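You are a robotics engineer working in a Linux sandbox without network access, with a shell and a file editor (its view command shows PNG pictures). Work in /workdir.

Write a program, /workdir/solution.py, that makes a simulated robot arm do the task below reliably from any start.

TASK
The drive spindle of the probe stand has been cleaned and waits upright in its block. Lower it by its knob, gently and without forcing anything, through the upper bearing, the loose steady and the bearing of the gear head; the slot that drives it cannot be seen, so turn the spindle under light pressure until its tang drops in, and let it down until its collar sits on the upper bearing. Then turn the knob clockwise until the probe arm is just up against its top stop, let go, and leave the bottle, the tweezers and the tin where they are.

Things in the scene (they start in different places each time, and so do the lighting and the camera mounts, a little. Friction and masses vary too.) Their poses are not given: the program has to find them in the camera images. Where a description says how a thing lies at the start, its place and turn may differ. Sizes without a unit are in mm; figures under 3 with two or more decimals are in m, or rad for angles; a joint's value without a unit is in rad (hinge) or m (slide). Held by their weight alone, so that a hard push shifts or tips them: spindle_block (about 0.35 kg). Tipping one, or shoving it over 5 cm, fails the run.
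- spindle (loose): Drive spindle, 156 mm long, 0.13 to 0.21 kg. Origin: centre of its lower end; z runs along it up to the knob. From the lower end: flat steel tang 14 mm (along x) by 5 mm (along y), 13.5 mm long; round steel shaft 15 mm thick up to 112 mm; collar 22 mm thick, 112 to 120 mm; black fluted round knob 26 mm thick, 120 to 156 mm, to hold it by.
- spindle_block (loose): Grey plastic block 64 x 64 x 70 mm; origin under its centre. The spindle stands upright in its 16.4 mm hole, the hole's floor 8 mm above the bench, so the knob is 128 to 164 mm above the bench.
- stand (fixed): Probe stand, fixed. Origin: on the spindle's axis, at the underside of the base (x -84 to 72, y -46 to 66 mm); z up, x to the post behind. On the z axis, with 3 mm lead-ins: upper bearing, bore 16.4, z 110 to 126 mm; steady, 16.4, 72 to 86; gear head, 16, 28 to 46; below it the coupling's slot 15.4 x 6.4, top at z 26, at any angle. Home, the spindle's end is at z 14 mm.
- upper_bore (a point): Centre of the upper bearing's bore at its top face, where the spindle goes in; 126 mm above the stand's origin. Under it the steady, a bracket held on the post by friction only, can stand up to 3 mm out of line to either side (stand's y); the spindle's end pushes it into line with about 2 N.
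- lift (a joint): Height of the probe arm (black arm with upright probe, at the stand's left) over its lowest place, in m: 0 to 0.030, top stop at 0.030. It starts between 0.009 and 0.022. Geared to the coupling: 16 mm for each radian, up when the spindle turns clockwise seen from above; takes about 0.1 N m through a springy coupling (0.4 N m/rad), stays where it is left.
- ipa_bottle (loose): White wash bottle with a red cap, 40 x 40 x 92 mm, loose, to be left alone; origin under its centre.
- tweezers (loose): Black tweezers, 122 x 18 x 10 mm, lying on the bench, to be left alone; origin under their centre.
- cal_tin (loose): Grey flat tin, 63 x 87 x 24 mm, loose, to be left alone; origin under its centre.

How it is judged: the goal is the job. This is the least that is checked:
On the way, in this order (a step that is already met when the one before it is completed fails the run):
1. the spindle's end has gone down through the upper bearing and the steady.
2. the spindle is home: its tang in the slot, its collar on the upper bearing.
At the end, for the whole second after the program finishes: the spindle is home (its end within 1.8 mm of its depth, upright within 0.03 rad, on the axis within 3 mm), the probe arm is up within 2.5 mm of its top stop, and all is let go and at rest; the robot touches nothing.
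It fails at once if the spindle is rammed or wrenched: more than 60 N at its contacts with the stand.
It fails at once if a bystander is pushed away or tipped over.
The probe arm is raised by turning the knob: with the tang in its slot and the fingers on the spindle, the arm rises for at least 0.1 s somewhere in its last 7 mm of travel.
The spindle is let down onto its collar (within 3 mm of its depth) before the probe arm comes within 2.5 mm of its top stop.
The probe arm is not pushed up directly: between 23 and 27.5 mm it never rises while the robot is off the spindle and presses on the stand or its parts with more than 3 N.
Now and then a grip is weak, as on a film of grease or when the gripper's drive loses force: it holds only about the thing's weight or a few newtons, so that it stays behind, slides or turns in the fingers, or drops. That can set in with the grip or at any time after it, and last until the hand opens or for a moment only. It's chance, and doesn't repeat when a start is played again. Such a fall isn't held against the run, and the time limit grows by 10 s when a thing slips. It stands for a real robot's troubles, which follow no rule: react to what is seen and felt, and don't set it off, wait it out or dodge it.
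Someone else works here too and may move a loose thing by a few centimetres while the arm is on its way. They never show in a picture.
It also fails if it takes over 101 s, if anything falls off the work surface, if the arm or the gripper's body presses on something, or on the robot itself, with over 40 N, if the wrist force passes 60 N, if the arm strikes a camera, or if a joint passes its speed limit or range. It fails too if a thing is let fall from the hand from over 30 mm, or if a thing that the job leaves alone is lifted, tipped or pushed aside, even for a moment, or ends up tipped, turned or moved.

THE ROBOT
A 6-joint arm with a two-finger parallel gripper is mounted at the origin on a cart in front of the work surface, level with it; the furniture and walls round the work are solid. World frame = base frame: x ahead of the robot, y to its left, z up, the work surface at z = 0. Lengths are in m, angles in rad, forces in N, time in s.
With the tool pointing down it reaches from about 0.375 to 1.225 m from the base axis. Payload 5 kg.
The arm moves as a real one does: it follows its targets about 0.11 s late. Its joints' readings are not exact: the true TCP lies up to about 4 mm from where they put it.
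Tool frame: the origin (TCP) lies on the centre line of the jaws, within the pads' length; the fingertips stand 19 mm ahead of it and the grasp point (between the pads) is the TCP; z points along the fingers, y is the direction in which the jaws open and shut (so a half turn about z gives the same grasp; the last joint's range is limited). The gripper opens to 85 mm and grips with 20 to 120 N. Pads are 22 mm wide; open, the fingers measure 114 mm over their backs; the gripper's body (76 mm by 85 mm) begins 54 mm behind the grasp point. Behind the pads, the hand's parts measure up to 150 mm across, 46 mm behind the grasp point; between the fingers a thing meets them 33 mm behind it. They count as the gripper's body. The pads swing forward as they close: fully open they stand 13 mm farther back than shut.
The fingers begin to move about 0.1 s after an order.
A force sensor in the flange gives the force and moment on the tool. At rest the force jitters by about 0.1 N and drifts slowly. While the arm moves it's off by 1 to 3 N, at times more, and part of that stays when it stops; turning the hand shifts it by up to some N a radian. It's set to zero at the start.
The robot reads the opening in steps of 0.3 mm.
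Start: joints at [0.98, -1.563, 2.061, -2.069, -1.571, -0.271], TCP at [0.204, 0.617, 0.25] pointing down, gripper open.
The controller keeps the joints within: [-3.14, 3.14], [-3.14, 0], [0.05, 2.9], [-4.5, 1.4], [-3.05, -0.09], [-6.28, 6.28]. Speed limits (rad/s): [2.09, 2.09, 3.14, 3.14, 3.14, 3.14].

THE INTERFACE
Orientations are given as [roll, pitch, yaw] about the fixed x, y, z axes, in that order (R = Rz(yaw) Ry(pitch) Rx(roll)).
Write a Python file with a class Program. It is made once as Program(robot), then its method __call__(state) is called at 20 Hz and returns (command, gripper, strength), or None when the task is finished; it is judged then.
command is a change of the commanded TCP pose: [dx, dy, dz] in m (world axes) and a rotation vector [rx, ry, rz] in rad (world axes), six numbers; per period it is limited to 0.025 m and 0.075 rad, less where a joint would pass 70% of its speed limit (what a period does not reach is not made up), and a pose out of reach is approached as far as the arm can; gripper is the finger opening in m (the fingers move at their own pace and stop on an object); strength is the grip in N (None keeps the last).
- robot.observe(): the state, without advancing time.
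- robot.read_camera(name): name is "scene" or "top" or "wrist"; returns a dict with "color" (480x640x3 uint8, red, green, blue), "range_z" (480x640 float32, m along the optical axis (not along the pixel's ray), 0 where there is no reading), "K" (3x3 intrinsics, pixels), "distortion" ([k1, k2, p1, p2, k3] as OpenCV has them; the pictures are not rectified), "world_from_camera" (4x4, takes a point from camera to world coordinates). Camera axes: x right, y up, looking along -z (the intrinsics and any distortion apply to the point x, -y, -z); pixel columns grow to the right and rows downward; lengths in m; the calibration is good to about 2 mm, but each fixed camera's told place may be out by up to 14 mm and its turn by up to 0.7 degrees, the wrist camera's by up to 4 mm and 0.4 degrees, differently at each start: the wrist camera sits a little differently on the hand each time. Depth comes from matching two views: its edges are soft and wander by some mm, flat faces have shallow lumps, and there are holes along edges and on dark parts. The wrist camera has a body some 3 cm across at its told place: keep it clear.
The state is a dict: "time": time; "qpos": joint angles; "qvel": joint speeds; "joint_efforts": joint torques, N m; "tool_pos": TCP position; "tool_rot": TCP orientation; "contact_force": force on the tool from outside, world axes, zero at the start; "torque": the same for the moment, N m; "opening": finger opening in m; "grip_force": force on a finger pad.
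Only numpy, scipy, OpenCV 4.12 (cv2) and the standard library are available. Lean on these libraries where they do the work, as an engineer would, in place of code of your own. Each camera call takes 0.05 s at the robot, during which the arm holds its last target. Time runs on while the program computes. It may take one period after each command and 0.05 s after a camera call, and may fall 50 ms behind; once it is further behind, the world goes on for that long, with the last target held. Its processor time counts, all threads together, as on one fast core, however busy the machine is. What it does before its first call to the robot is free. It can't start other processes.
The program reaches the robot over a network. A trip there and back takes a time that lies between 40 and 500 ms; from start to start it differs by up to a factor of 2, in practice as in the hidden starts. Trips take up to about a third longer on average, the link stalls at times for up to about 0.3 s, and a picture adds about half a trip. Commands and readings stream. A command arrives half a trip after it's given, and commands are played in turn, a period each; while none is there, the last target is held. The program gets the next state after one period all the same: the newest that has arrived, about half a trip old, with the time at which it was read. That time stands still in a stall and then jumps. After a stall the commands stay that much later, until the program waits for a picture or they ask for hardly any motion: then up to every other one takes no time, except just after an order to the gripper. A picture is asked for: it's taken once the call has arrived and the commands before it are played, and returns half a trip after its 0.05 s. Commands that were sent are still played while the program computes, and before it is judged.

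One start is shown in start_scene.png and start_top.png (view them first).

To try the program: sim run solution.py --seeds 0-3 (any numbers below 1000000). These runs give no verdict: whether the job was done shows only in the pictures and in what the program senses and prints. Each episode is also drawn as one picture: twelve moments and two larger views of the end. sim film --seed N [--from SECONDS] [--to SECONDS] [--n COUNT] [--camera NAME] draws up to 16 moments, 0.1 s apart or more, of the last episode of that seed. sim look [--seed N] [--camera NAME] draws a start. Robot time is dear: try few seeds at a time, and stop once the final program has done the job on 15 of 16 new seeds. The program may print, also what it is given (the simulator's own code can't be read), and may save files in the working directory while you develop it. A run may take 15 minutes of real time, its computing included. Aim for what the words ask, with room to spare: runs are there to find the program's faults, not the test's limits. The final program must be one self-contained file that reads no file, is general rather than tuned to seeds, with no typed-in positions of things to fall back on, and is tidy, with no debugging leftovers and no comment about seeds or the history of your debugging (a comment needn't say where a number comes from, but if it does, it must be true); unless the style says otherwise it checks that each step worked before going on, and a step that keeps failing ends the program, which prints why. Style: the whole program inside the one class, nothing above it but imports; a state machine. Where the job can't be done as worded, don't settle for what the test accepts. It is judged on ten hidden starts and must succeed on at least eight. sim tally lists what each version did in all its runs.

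View /workdir/start_scene.png

View /workdir/start_top.png

```bash
cd /workdir; ls -la; sim --help; sim run --help; sim film --help; sim look --help; nproc; python3 -V
```

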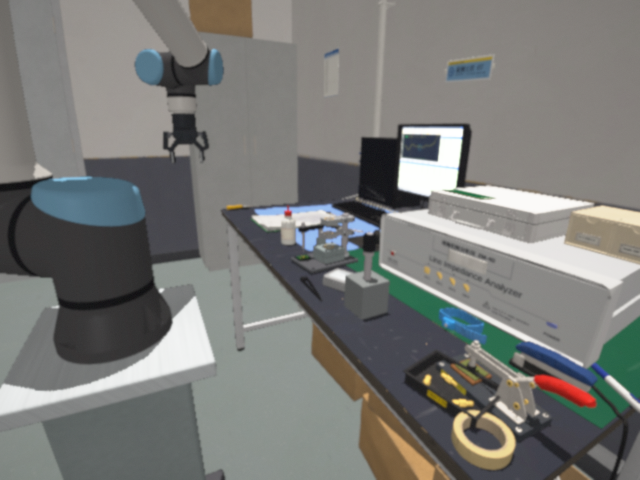

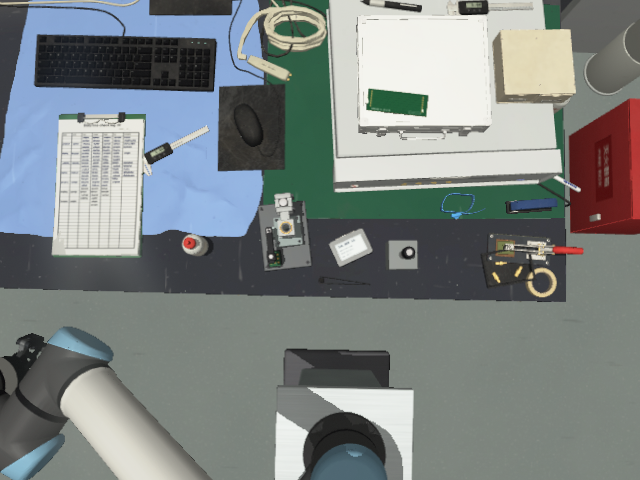

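```text
total 692
drwxr-xr-x  3 agent agent   4096 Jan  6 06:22 .
drwxr-xr-x 23 root  root    4096 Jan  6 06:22 ..
drwxr-xr-x  2 agent agent   4096 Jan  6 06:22 pics
-rw-r--r--  1 agent agent 363629 Jan  1  1970 start_scene.png
-rw-r--r--  1 agent agent 331531 Jan  1  1970 start_top.png
usage: sim [-h] {run,look,film,tally} ...

positional arguments:
  {run,look,film,tally}

options:
  -h, --help            show this help message and exit
usage: sim run [-h] [--seeds SEEDS] [--film] program

positional arguments:
  program

options:
  -h, --help     show this help message and exit
  --seeds SEEDS
  --film
usage: sim film [-h] [--seed SEED] [--from START] [--to STOP] [--n N]
                [--camera CAMERA]

options:
  -h, --help       show this help message and exit
  --seed SEED
  --from START
  --to STOP
  --n N
  --camera CAMERA
usage: sim look [-h] [--seed SEED] [--camera CAMERA]

options:
  -h, --help       show this help message and exit
  --seed SEED
  --camera CAMERA
4
Python 3.13.15
```

```bash
cd /workdir; for s in 1 2 3; do sim look --seed $s --camera top; done; sim look --seed 1 --camera wrist; sim look --seed 1 --camera scene; ls pics; sim tally; python3 -c "import matplotlib"; pip list 2>/dev/null
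```

```text
picture: /workdir/pics/look_1.png
picture: /workdir/pics/look_2.png
picture: /workdir/pics/look_3.png
picture: /workdir/pics/look_4.png
picture: /workdir/pics/look_5.png
look_1.png
look_2.png
look_3.png
look_4.png
look_5.png
no runs yet
Traceback (most recent call last):
  File "<string>", line 1, in <module>
    import matplotlib
ModuleNotFoundError: No module named 'matplotlib'
```

```bash
cd /workdir; python3 -c "
import cv2,numpy as np
im=[cv2.imread(f'pics/look_{i}.png') for i in range(1,6)]
print([i.shape for i in im])
cv2.imwrite('m.png',np.vstack([np.hstack(im[:2]),np.hstack(im[2:4])]))"
```

View /workdir/m.png

```text
[(480, 640, 3), (480, 640, 3), (480, 640, 3), (480, 640, 3), (480, 640, 3)]
```

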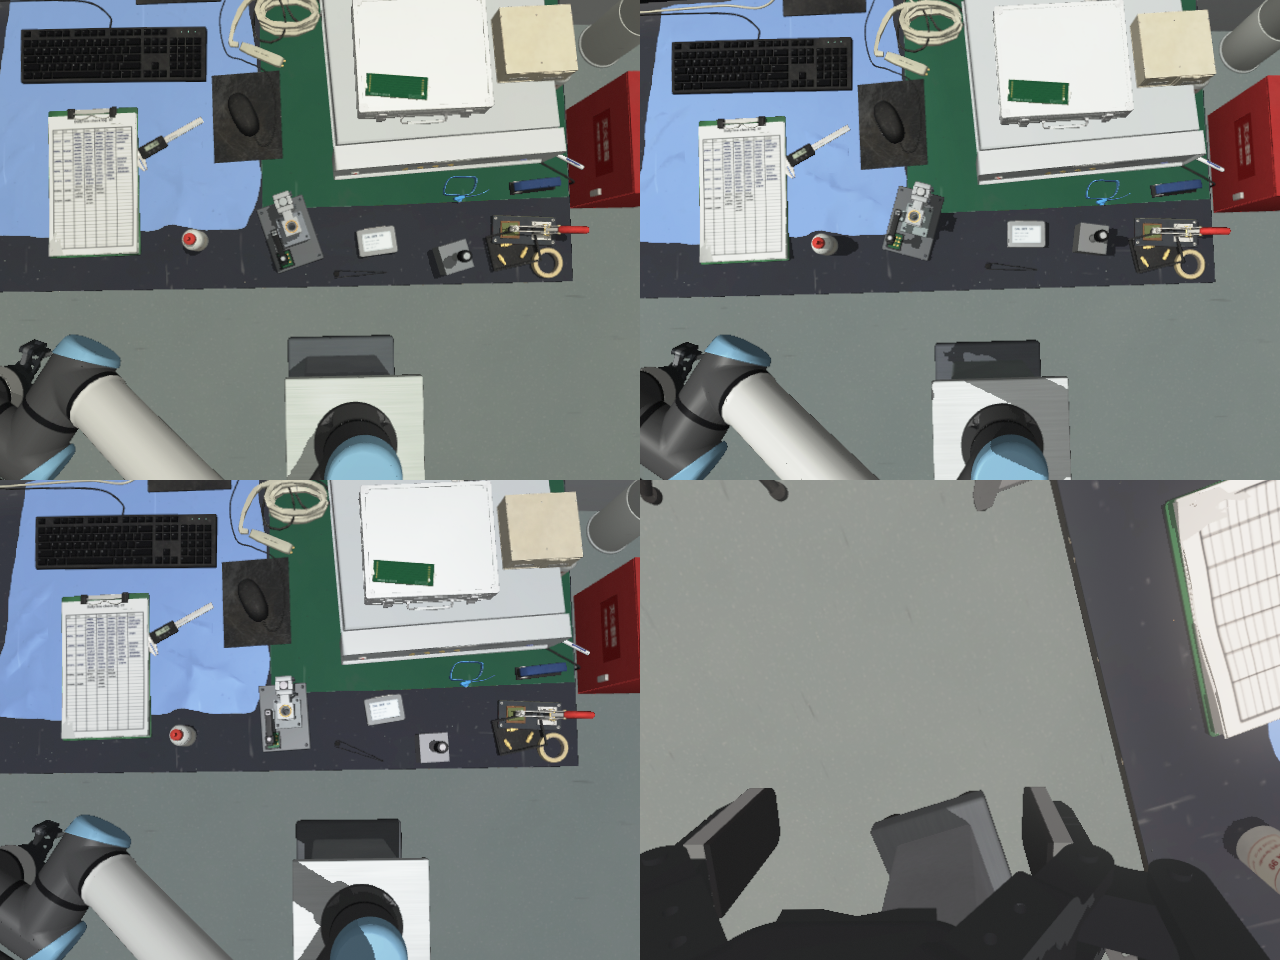

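```bash
cd /workdir; mkdir -p dev; cat > dev/e0.py <<'E'
import numpy as np, pickle, time
class Program:
    def __init__(s, robot):
        s.r=robot
        d={}
        st=robot.observe(); print(st)
        for n in ('top','scene','wrist'):
            d[n]=robot.read_camera(n); print(n,d[n]['K'],d[n]['distortion'],d[n]['world_from_camera'],robot.observe()['time'])
        d['st']=st
        pickle.dump(d,open('/workdir/dev/e0_%d.pkl'%(time.time()%100000),'wb'))
    def __call__(s,st):
        return None
E
sim run dev/e0.py --seeds 1; ls dev
```

```text
seed 1: ran (2.07 s)
  peaks (forces smoothed over 0.04 s; joint_speed as a share of its limit): {'wrist_N': 0.03, 'joint_speed': 0.0}
  printed:
    {'time': 0.0, 'qpos': array([ 0.98000119, -1.56329669,  2.06120102, -2.06880465, -1.57079862,
           -0.27099663]), 'qvel': array([-7.16206195e-06,  2.37951201e-04, -7.73191294e-04,  3.13730817e-04,
            7.87682488e-04,  6.63631594e-04]), 'joint_efforts': array([ 5.92410613e-03, -4.21746328e+01, -4.14516871e+01, -4.13242452e+00,
           -2.05252902e-03,  5.10747698e-03]), 'tool_pos': array([0.20435515, 0.61706037, 0.250344  ]), 'tool_rot': array([ 3.14156261e+00, -9.95843058e-05,  1.25099783e+00]), 'contact_force': array([0., 0., 0.]), 'torque': array([0.00508438, 0.00338939, 0.00191585]), 'grip_force': 0.0, 'opening': 0.085408}
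    top [[609.52250925   0.         317.83683309]
     [  0.         609.52250925 238.27168215]
     [  0.           0.           1.        ]] [-0.07313201  0.          0.          0.          0.        ] [[-1.90113184e-02  9.98762967e-01 -4.59467738e-02  3.96932723e-01]
     [-9.99819193e-01 -1.89733661e-02  1.26201749e-03  9.60086125e-02]
     [ 3.88691377e-04  4.59624590e-02  9.98943092e-01  1.40434536e+00]
     [ 0.00000000e+00  0.00000000e+00  0.00000000e+00  1.00000000e+00]] 0.1833
    scene [[335.31995995   0.         323.56937612]
     [  0.         335.31995995 238.99147791]
     [  0.           0.           1.        ]] [-0.05129858  0.          0.          0.          0.        ] [[ 0.87245527  0.14690579 -0.46609065  0.10951066]
     [-0.48868412  0.25620337 -0.83399501 -0.61880399]
     [-0.0031047   0.95539443  0.2953165   0.34624897]
     [ 0.          0.          0.          1.        ]] 0.45
    wrist [[404.94844879   0.         316.01441943]
     [  0.         404.94844879 239.07748727]
     [  0.           0.           1.        ]] [0.02316075 0.         0.         0.         0.        ] [[ 9.49184425e-01  3.03400272e-01  8.36492851e-02  2.40814932e-01]
     [-3.14720391e-01  9.15093811e-01  2.52099965e-01  6.76923420e-01]
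     [-5.97450791e-05 -2.65615496e-01  9.64079045e-01  3.75469208e-01]
     [ 0.00000000e+00  0.00000000e+00  0.00000000e+00  1.00000000e+00]] 0.7083
1 run
e0.py
e0_16609.pkl
```

```bash
cd /workdir; cat > dev/u.py <<'E'
import numpy as np, cv2, pickle, glob
from scipy.spatial.transform import Rotation as Rot
np.set_printoptions(precision=4,suppress=True,linewidth=150)
def cloud(c):
    v,u=np.mgrid[:480,:640]
    n=cv2.undistortPoints(np.stack([u,v],-1).reshape(-1,1,2).astype(np.float32),c['K'],np.asarray(c['distortion'])).reshape(480,640,2)
    z=c['range_z']
    p=np.stack([n[...,0]*z,-n[...,1]*z,-z],-1)
    T=c['world_from_camera']
    P=p@T[:3,:3].T+T[:3,3]
    P[z<=0]=np.nan
    return P
def hm(P,lo=-.01,hi=.18):
    z=P[...,2]
    im=cv2.applyColorMap(np.clip(np.nan_to_num((z-lo)/(hi-lo))*255,0,255).astype(np.uint8),cv2.COLORMAP_TURBO)
    im[np.isnan(z)]=0
    return im
E
cd dev; python3 -c "
from u import *
d=pickle.load(open(glob.glob('e0_*')[0],'rb'))
P=cloud(d['top']);sl=np.s_[150:310,160:560]
a=np.vstack([d['top']['color'][sl][...,::-1],hm(P)[sl]])
cv2.imwrite('../m.png',cv2.resize(a,None,fx=3,fy=3,interpolation=cv2.INTER_NEAREST))
for u,v in [(290,227),(464,257),(283,200),(250,270),(400,275),(400,170),(400,150),(194,240)]: print(u,v,P[v,u])
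st=d['st'];R=Rot.from_euler('xyz',st['tool_rot']).as_matrix();T=d['wrist']['world_from_camera']
print(R.T@T[:3,:3],R.T@(T[:3,3]-st['tool_pos']))
"
```

View /workdir/m.png

```text
290 227 [0.4849 0.1554 0.0593]
464 257 [ 0.4101 -0.2052  0.1565]
283 200 [0.5374 0.166  0.1298]
250 270 [ 0.3913  0.2523 -0.0044]
400 275 [ 0.3732 -0.0938 -0.0032]
400 170 [ 0.6135 -0.0969  0.0202]
400 150 [ 0.635  -0.0799  0.1506]
194 240 [0.4582 0.3601 0.1015]
[[-0.0004  0.9641  0.2657]
 [ 1.      0.0003  0.0002]
 [ 0.0001  0.2657 -0.9641]] [ 0.0683  0.0158 -0.1251]
```

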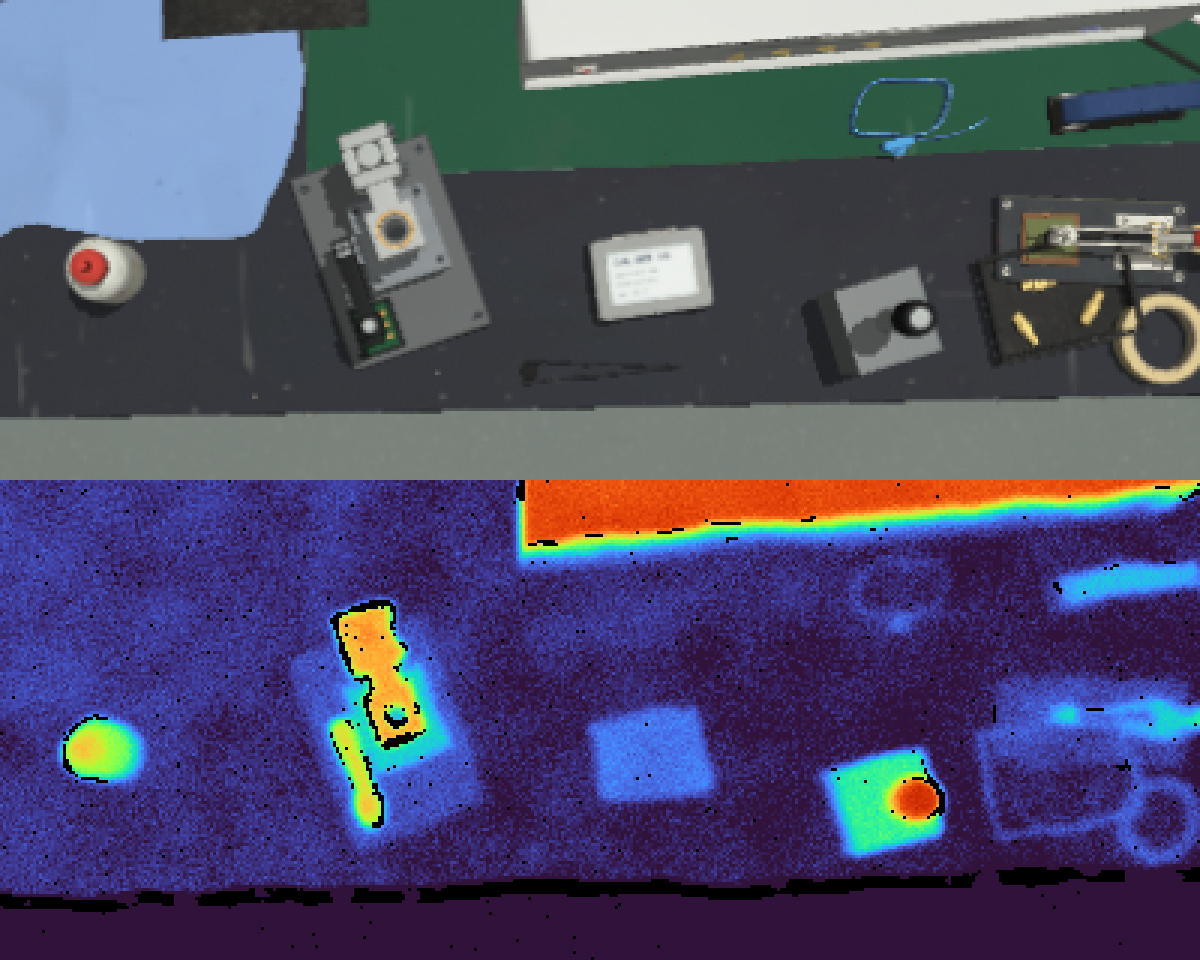

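```bash
cd /workdir; cat > dev/e1.py <<'E'
import numpy as np, pickle, time
from scipy.spatial.transform import Rotation as Rot
class Program:
    def __init__(s, robot):
        s.r=robot; s.st=robot.observe()
        s.p=s.st['tool_pos'].copy(); s.R=Rot.from_euler('xyz',s.st['tool_rot']); s.yaw=s.st['tool_rot'][2]
        s.g=0.085; s.f=40; s.log=[]; s.pics=[]
        s.gen=s.run()
    def step(s,p,yaw):
        R=Rot.from_euler('xyz',[np.pi,0,yaw]); c=np.r_[p-s.p,(R*s.R.inv()).as_rotvec()]
        s.p=np.array(p);s.R=R;s.yaw=yaw
        return c
    def move(s,p,yaw,v=.3,w=1.2):
        p0,y0=s.p.copy(),s.yaw;p=np.array(p)
        n=int(max(np.linalg.norm(p-p0)/v*1.57,abs(yaw-y0)/w*1.57,.5)*20)+1
        for i in range(1,n+1):
            a=.5-.5*np.cos(np.pi*i/n)
            yield s.step(p0+a*(p-p0),y0+a*(yaw-y0))
    def wait(s,t):
        for i in range(int(t*20)): yield np.zeros(6)
    def pic(s,tag):
        yield from s.wait(.5)
        c=s.r.read_camera('wrist'); s.pics.append((tag,c,s.r.observe(),s.p.copy(),s.yaw))
    def run(s):
        b=np.array([.480,.152,0]);k=np.array([.410,-.203,0])
        z=lambda h:np.array([0,0,h])
        for yaw in (np.pi/2,0,-np.pi/2):
            yield from s.move(b+z(.25),yaw); yield from s.pic('b')
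            yield from s.move(b+z(.18),yaw); yield from s.pic('b')
        yield from s.move(b+z(.25),s.yaw)
        for yaw in (-np.pi/2,0,np.pi/2):
            yield from s.move(k+z(.25),yaw); yield from s.pic('k')
            yield from s.move(k+z(.20),yaw); yield from s.pic('k')
        pickle.dump((s.pics,s.log),open('/workdir/dev/e1.pkl','wb'))
    def __call__(s,st):
        s.st=st; s.log.append((st,s.p.copy(),s.yaw))
        c=next(s.gen,None)
        return None if c is None else (c,s.g,s.f)
E
sim run dev/e1.py --seeds 1; cd dev; python3 -c "
from u import *
pics,log=pickle.load(open('e1.pkl','rb'))
for t,c,st,p,y in pics: print(t,st['time'],st['tool_pos']-p,st['tool_rot'],y,st['contact_force'],st['torque'])
im=[c['color'][...,::-1] for t,c,*_ in pics]
cv2.imwrite('../m.png',np.vstack([np.hstack(im[0:6:2]),np.hstack(im[1:6:2])]))
cv2.imwrite('../m2.png',np.vstack([np.hstack(im[6:12:2]),np.hstack(im[7:12:2])]))
im=[hm(cloud(c)) for t,c,*_ in pics]
cv2.imwrite('../m3.png',np.vstack([np.hstack(im[0:3]),np.hstack(im[6:9])]))
"
```

View /workdir/m.png

View /workdir/m2.png

View /workdir/m3.png

```text
seed 1: ran (27.57 s)
  peaks (forces smoothed over 0.04 s; joint_speed as a share of its limit): {'wrist_N': 1.54, 'joint_speed': 0.37}
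seed 1 drawn, picture: /workdir/pics/film_2_1.png
1 run
b 3.5583 [-0.  0. -0.] [-3.1416 -0.      1.5708] 1.5707963267948966 [1.5316 2.1126 0.1892] [ 0.0281 -0.0072 -0.0088]
b 4.8833 [ 0. -0.  0.] [3.1416 0.     1.5708] 1.5707963267948966 [ 1.3057  1.718  -0.1588] [ 0.03   -0.0128 -0.0139]
b 7.7583 [ 0.  0. -0.] [-3.1416  0.      0.    ] 0.0 [-8.4746 -0.3719 -0.6759] [ 0.0144  0.0562 -0.0414]
b 9.0833 [-0.  0.  0.] [-3.1416  0.      0.    ] 0.0 [-8.4878  0.1115  0.4607] [ 0.0137  0.0348 -0.0381]
b 11.9583 [ 0. -0.  0.] [ 3.1416  0.     -1.5708] -1.5707963267948966 [-10.0014   9.7664  -0.2686] [ 0.0684  0.0546 -0.2027]
b 13.275 [-0.  0. -0.] [ 3.1416  0.     -1.5708] -1.5707963267948966 [-10.4875   9.6729   0.2516] [ 0.0623  0.0496 -0.2014]
k 16.5 [0. 0. 0.] [-3.1416  0.     -1.5708] -1.5707963267948966 [-10.1506  10.012    0.2539] [ 0.0729  0.0494 -0.2133]
k 17.8083 [ 0. -0. -0.] [ 3.1416  0.     -1.5708] -1.5707963267948966 [-9.8916  9.7997  0.5789] [ 0.0695  0.0403 -0.209 ]
k 20.6833 [ 0. -0.  0.] [ 3.1416  0.     -0.    ] 0.0 [-8.1395  0.1019 -0.4157] [ 0.0301  0.047  -0.0426]
k 22.0 [-0.  0. -0.] [-3.1416  0.      0.    ] 0.0 [-7.9849 -0.028   0.9276] [ 0.0167  0.0249 -0.042 ]
k 24.8583 [ 0. -0.  0.] [ 3.1416 -0.      1.5708] 1.5707963267948966 [ 1.6532  1.7788 -0.1289] [ 0.0238 -0.0121 -0.0143]
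k 26.2 [ 0. -0.  0.] [3.1416 0.     1.5708] 1.5707963267948966 [1.8912 2.2469 0.5545] [ 0.0402 -0.0243 -0.0232]
```

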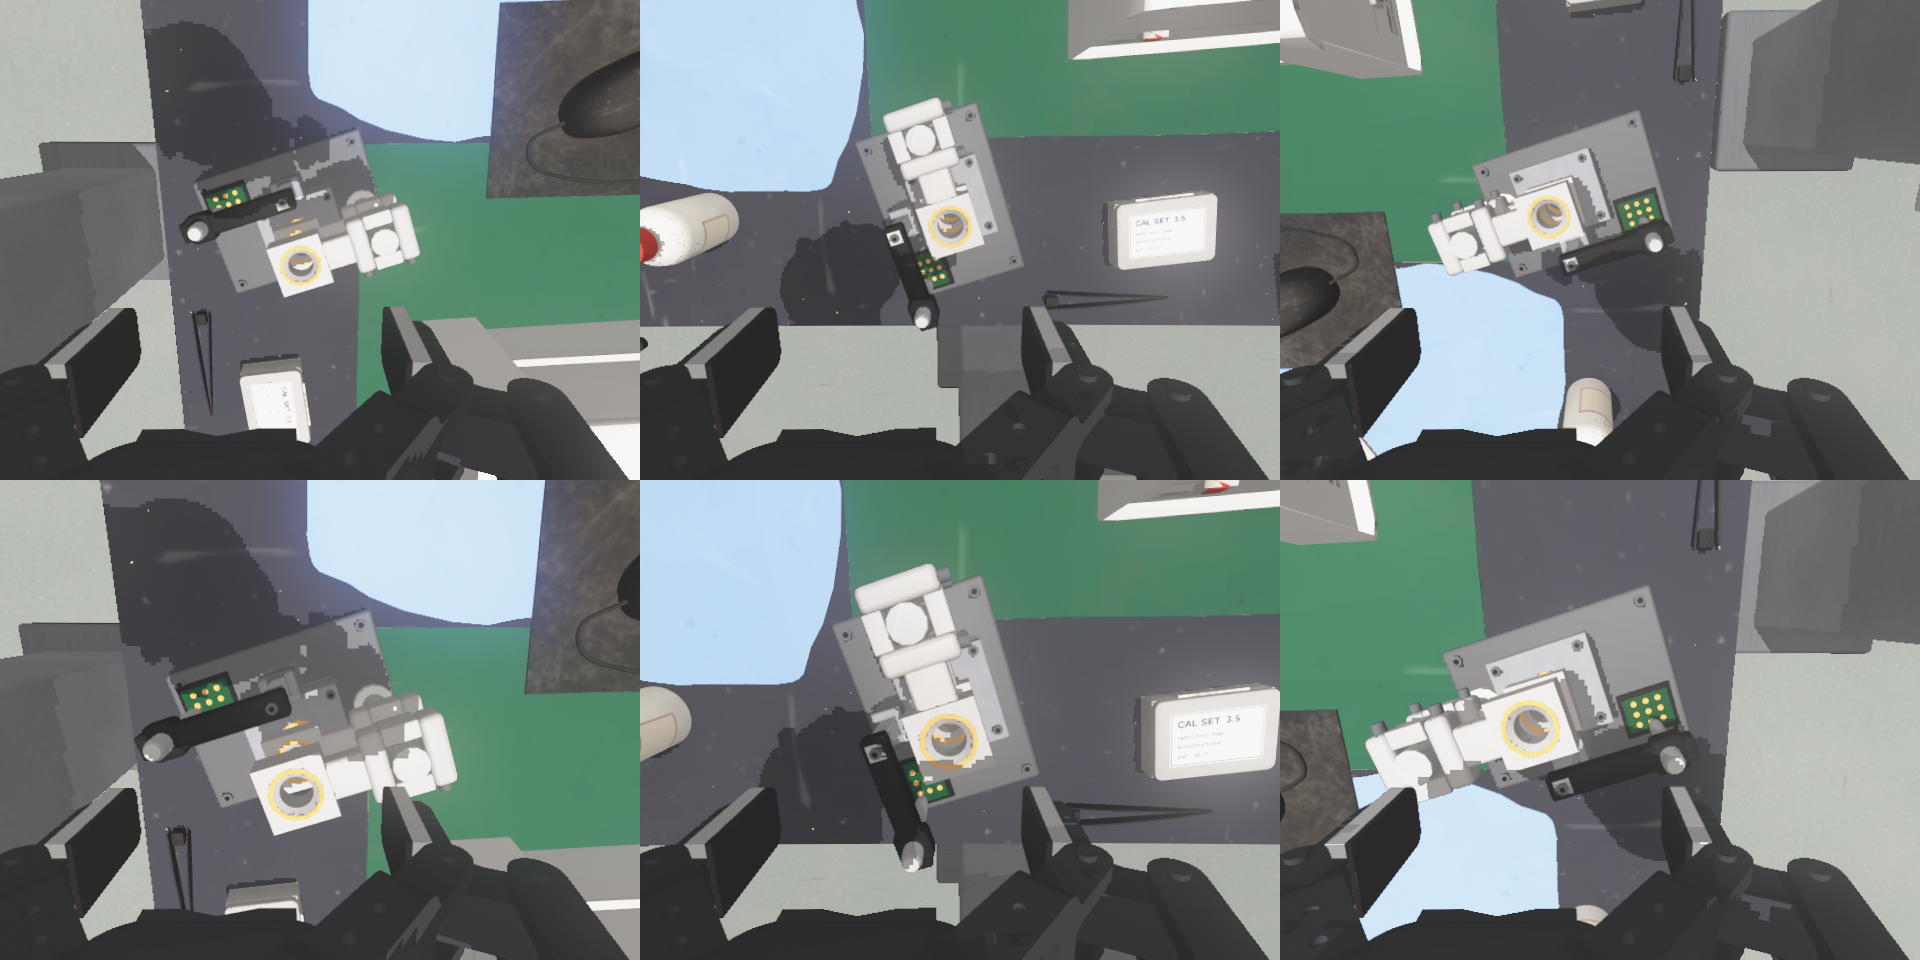

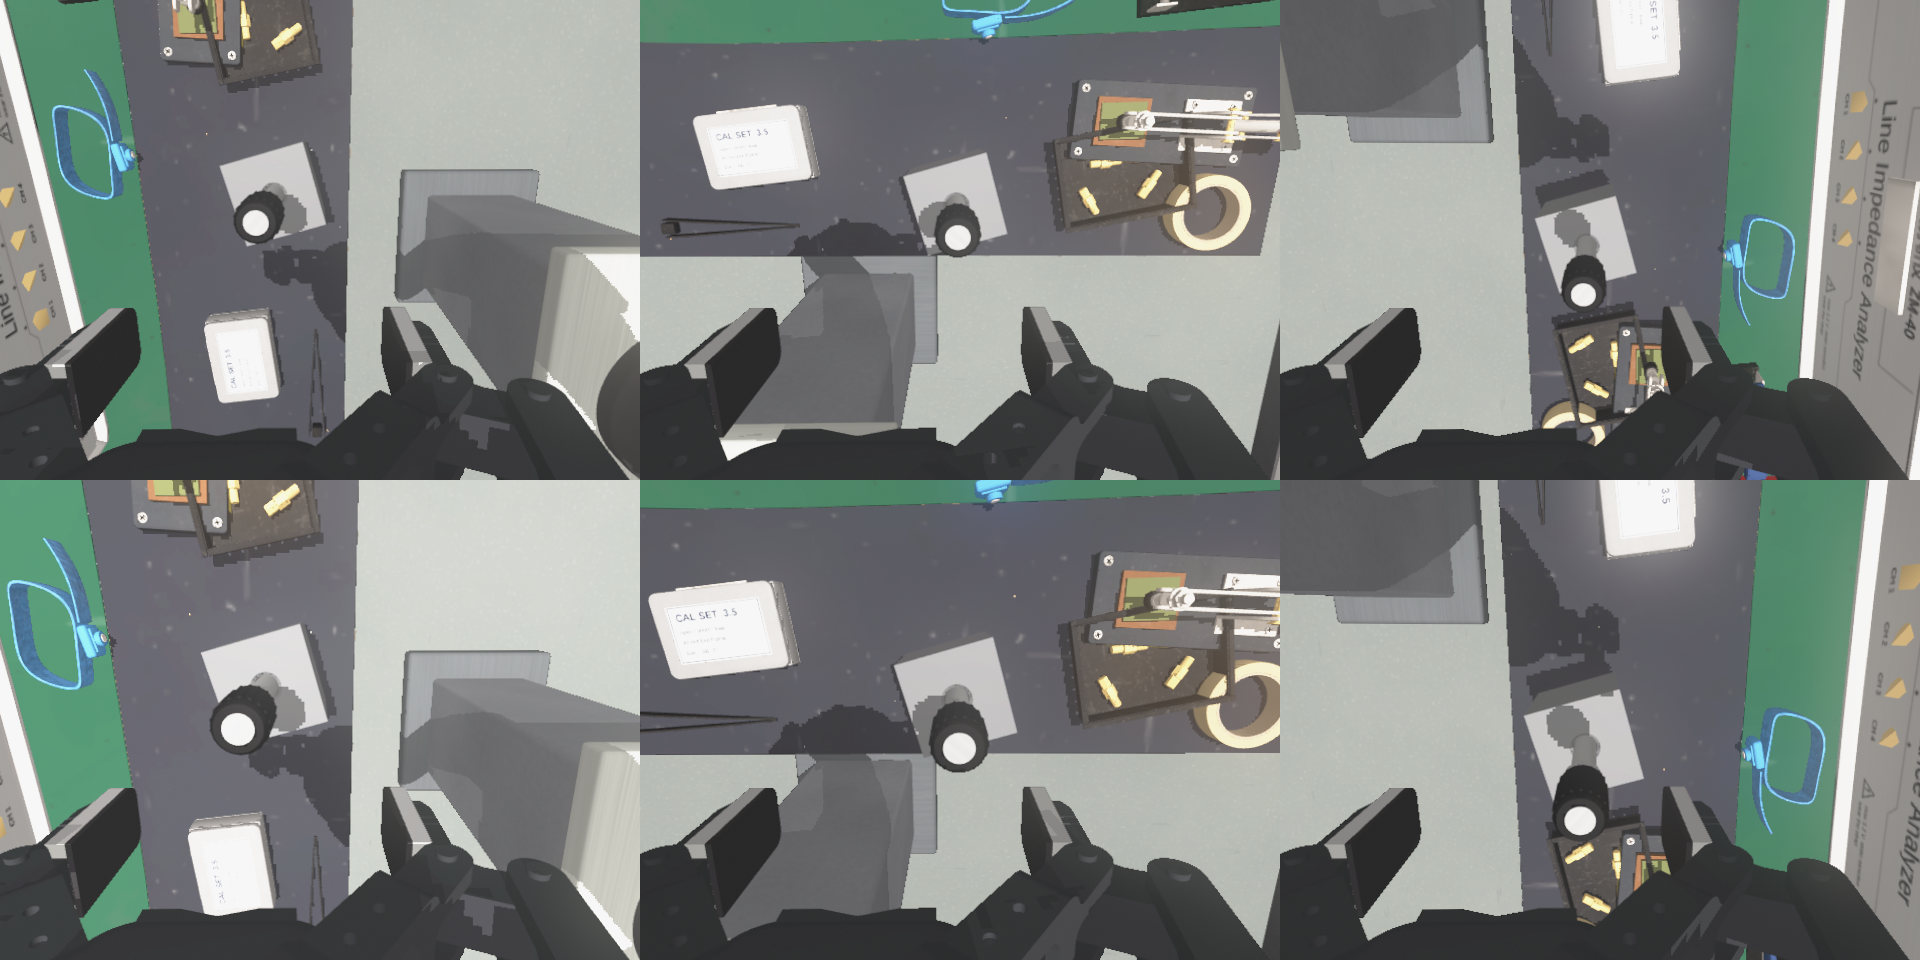

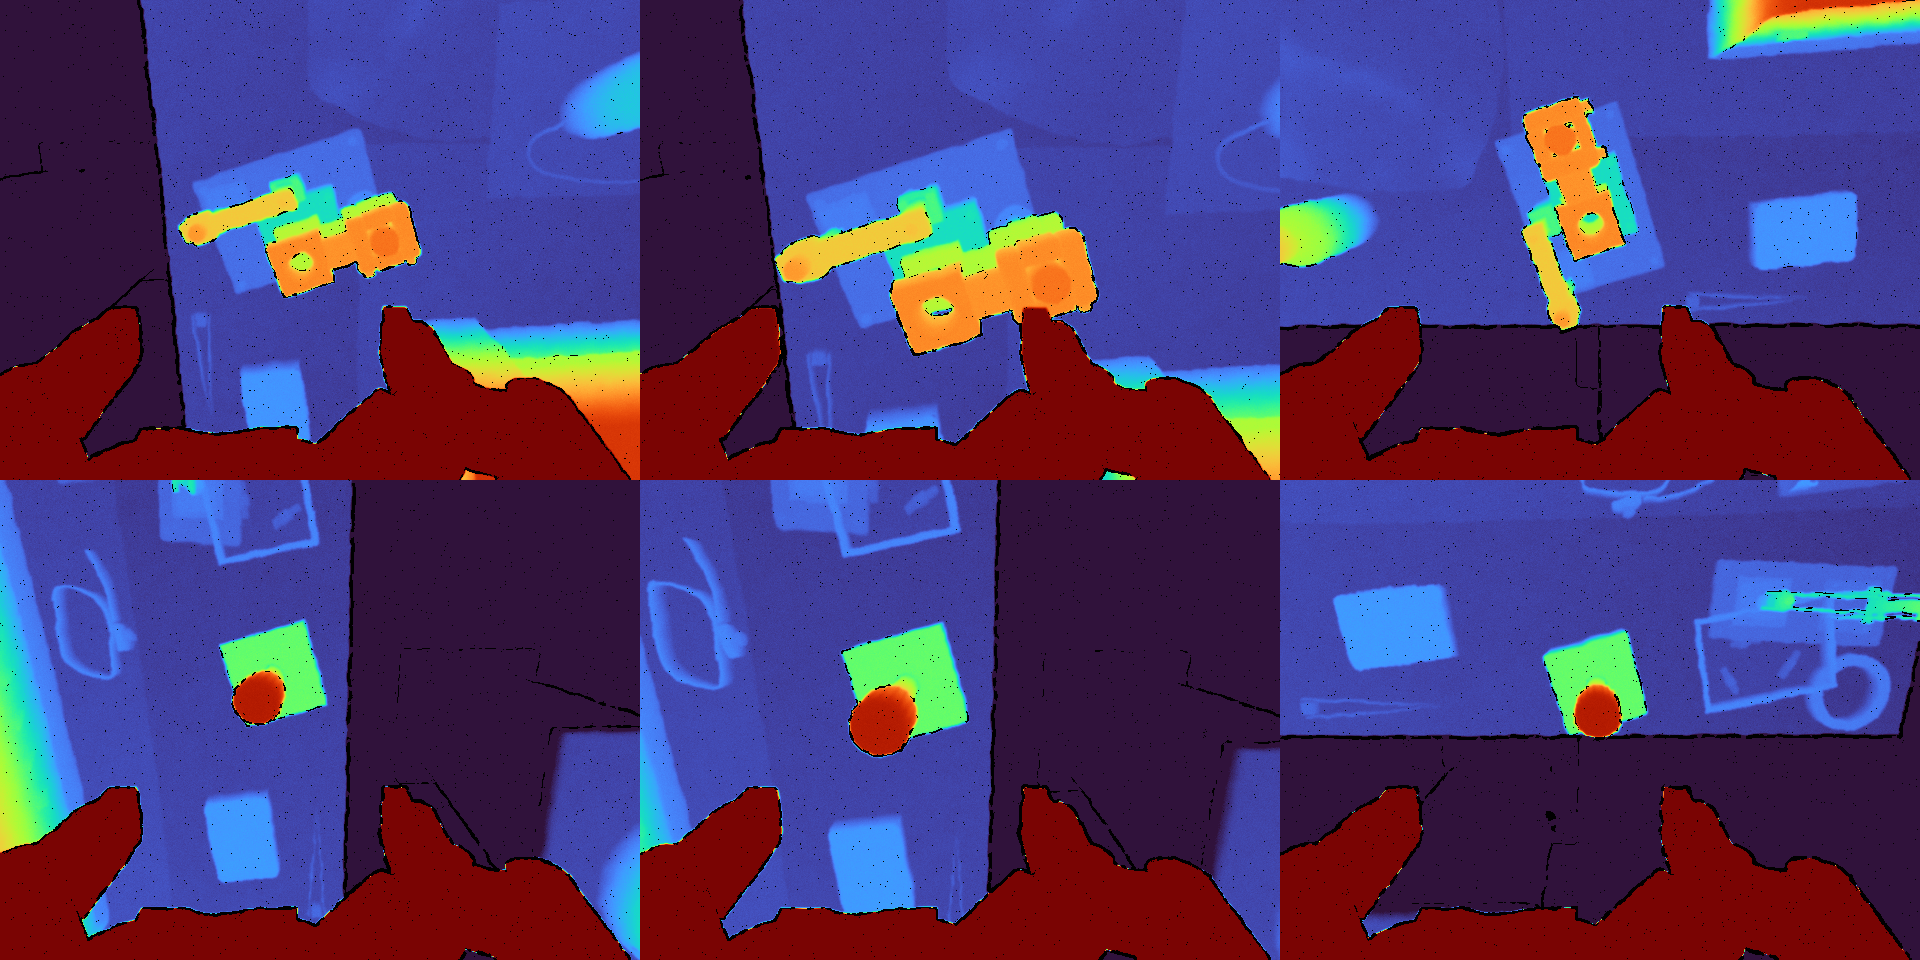

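```bash
cd /workdir/dev; cat > a1.py <<'E'
from u import *
pics,log=pickle.load(open('e1.pkl','rb'))
def ortho(c,ctr,z,half=.02,res=.0001):
    g=np.arange(-half,half,res)
    X,Y=np.meshgrid(g,g)
    W=np.stack([ctr[0]+X,ctr[1]-Y,0*X+z],-1).reshape(-1,3)
    T=c['world_from_camera'];q=(W-T[:3,3])@T[:3,:3]*[1,-1,-1]
    uv=cv2.projectPoints(q,np.zeros(3),np.zeros(3),c['K'],np.asarray(c['distortion']))[0].reshape(len(g),len(g),2).astype(np.float32)
    return cv2.remap(c['color'],uv[...,0],uv[...,1],cv2.INTER_LINEAR)
out=[]
for t,c,st,p,y in pics:
    P=cloud(c);d=np.linalg.norm(P[...,:2]-p[:2],axis=-1)
    if t=='b':
        z=np.nanmedian(P[(d<.02)&(P[...,2]>.11)&(P[...,2]<.14)][:,2])
    else: z=np.nanmedian(P[(d<.02)&(P[...,2]>.15)&(P[...,2]<.18)&(c['color'].min(-1)>200)][:,2])
    bz=np.nanmedian(P[(d<.15)&(abs(P[...,2])<.008)][:,2]); blk=np.nanmedian(P[(d<.04)&(abs(P[...,2]-.07)<.008)][:,2])
    print(t,y,p[2],z,bz,blk)
    out.append(ortho(c,p,z,.025,.000125)[...,::-1])
cv2.imwrite('../m.png',np.vstack([np.hstack(out[i:i+4]) for i in (0,4,8)]))
t,c,st,p,y=pics[2];P=cloud(c)
im=np.zeros((500,500,3),np.uint8)
for t,c,st,p,y in pics[:6]:
  P=cloud(c);Q=P[(P[...,2]>.09)&(P[...,2]<.15)]
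  a=np.deg2rad(17);e=np.array([np.cos(a),np.sin(a)]);f=np.array([-e[1],e[0]])
  x=(Q[:,:2]-[.477,.156])@e;yy=(Q[:,:2]-[.477,.156])@f
  for lo in np.arange(-.08,.08,.01):
    m=(x>lo)&(x<lo+.01)&(yy>.028)&(yy<.06); m2=(x>lo)&(x<lo+.01)&(abs(yy)<.02)
    print('%.2f:'%lo, '%.1f(%.0f)'%(np.median(Q[m,2])*1e3,np.median(yy[m])*1e3) if m.sum()>20 else '-', '%.1f'%(np.percentile(Q[m2,2],80)*1e3) if m2.sum()>20 else '-',end=' | ')
  print()
E
python3 a1.py
```

View /workdir/m.png

View /workdir/pics/film_2_1.png

```text
b 1.5707963267948966 0.25 0.1299197889635525 0.0030722623347834155 0.06699710430803374
b 1.5707963267948966 0.18 0.12966532888550542 0.002926065356298413 0.0667229649576633
b 0.0 0.25 0.13009298010947998 0.003041541681276405 0.06670963104115041
b 0.0 0.18 0.12994312918865558 0.0028979386878678903 0.06694548144613749
b -1.5707963267948966 0.25 0.12977355374408966 0.0027858541057371733 0.06858004020596556
b -1.5707963267948966 0.18 0.12943170065495374 0.0025756149145109153 0.06817609010317374
k -1.5707963267948966 0.25 0.16616378387712985 0.002352224956331639 0.07213605135815965
k -1.5707963267948966 0.2 0.16587854722350115 0.002220008125974615 0.0719921155342804
k 0.0 0.25 0.16661752762443865 0.0021997596869517966 0.07216049748789208
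k 0.0 0.2 0.16641533480609702 0.0020903594649471224 0.07202973086836031
k 1.5707963267948966 0.25 0.1665922529371379 0.002351043688985449 0.07219721255309852
k 1.5707963267948966 0.2 0.1664931401318476 0.0022988177159238843 0.07208623810411524
-0.08: - - | -0.07: - 116.6 | -0.06: - 126.2 | -0.05: - 112.3 | -0.04: - 112.3 | -0.03: - 112.3 | -0.02: - 130.4 | -0.01: - 130.6 | -0.00: - 130.1 | 0.01: - 130.7 | 0.02: - 128.7 | 0.03: - 129.3 | 0.04: - 130.5 | 0.05: - 135.5 | 0.06: - 130.8 | 0.07: - 130.5 | 
-0.08: - 107.6 | -0.07: - 119.4 | -0.06: - 126.0 | -0.05: - 112.4 | -0.04: - 112.1 | -0.03: - 111.9 | -0.02: - 130.1 | -0.01: - 130.3 | -0.00: - 129.9 | 0.01: - 130.4 | 0.02: - 128.5 | 0.03: - 129.1 | 0.04: - 130.2 | 0.05: - 135.2 | 0.06: - 130.6 | 0.07: - 130.0 | 
-0.08: - - | -0.07: - 112.0 | -0.06: - 125.2 | -0.05: - 118.4 | -0.04: - 112.1 | -0.03: - 112.2 | -0.02: - 112.8 | -0.01: - 130.7 | -0.00: - 130.5 | 0.01: - 130.9 | 0.02: - 130.3 | 0.03: - 129.1 | 0.04: - 130.7 | 0.05: - 135.4 | 0.06: - 135.9 | 0.07: - 130.4 | 
-0.08: - - | -0.07: - 112.0 | -0.06: - 124.8 | -0.05: 105.0(29) 121.3 | -0.04: - 112.0 | -0.03: - 112.0 | -0.02: - 112.4 | -0.01: - 130.6 | -0.00: - 130.3 | 0.01: - 130.7 | 0.02: - 130.3 | 0.03: - 128.6 | 0.04: - 130.5 | 0.05: - 135.1 | 0.06: - 135.9 | 0.07: - 130.3 | 
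-0.08: - - | -0.07: - 111.1 | -0.06: - 118.7 | -0.05: - 125.1 | -0.04: - 111.9 | -0.03: - 112.1 | -0.02: - 112.2 | -0.01: - 130.7 | -0.00: - 130.5 | 0.01: - 130.3 | 0.02: - 131.0 | 0.03: - 128.8 | 0.04: - 130.3 | 0.05: - 131.0 | 0.06: - 136.3 | 0.07: - 131.2 | 
-0.08: - - | -0.07: - 111.2 | -0.06: - 116.3 | -0.05: - 124.9 | -0.04: - 111.8 | -0.03: - 111.9 | -0.02: - 111.8 | -0.01: - 130.3 | -0.00: - 130.3 | 0.01: - 130.1 | 0.02: - 130.6 | 0.03: - 128.7 | 0.04: - 130.0 | 0.05: - 130.8 | 0.06: - 136.0 | 0.07: - 135.0 |
```

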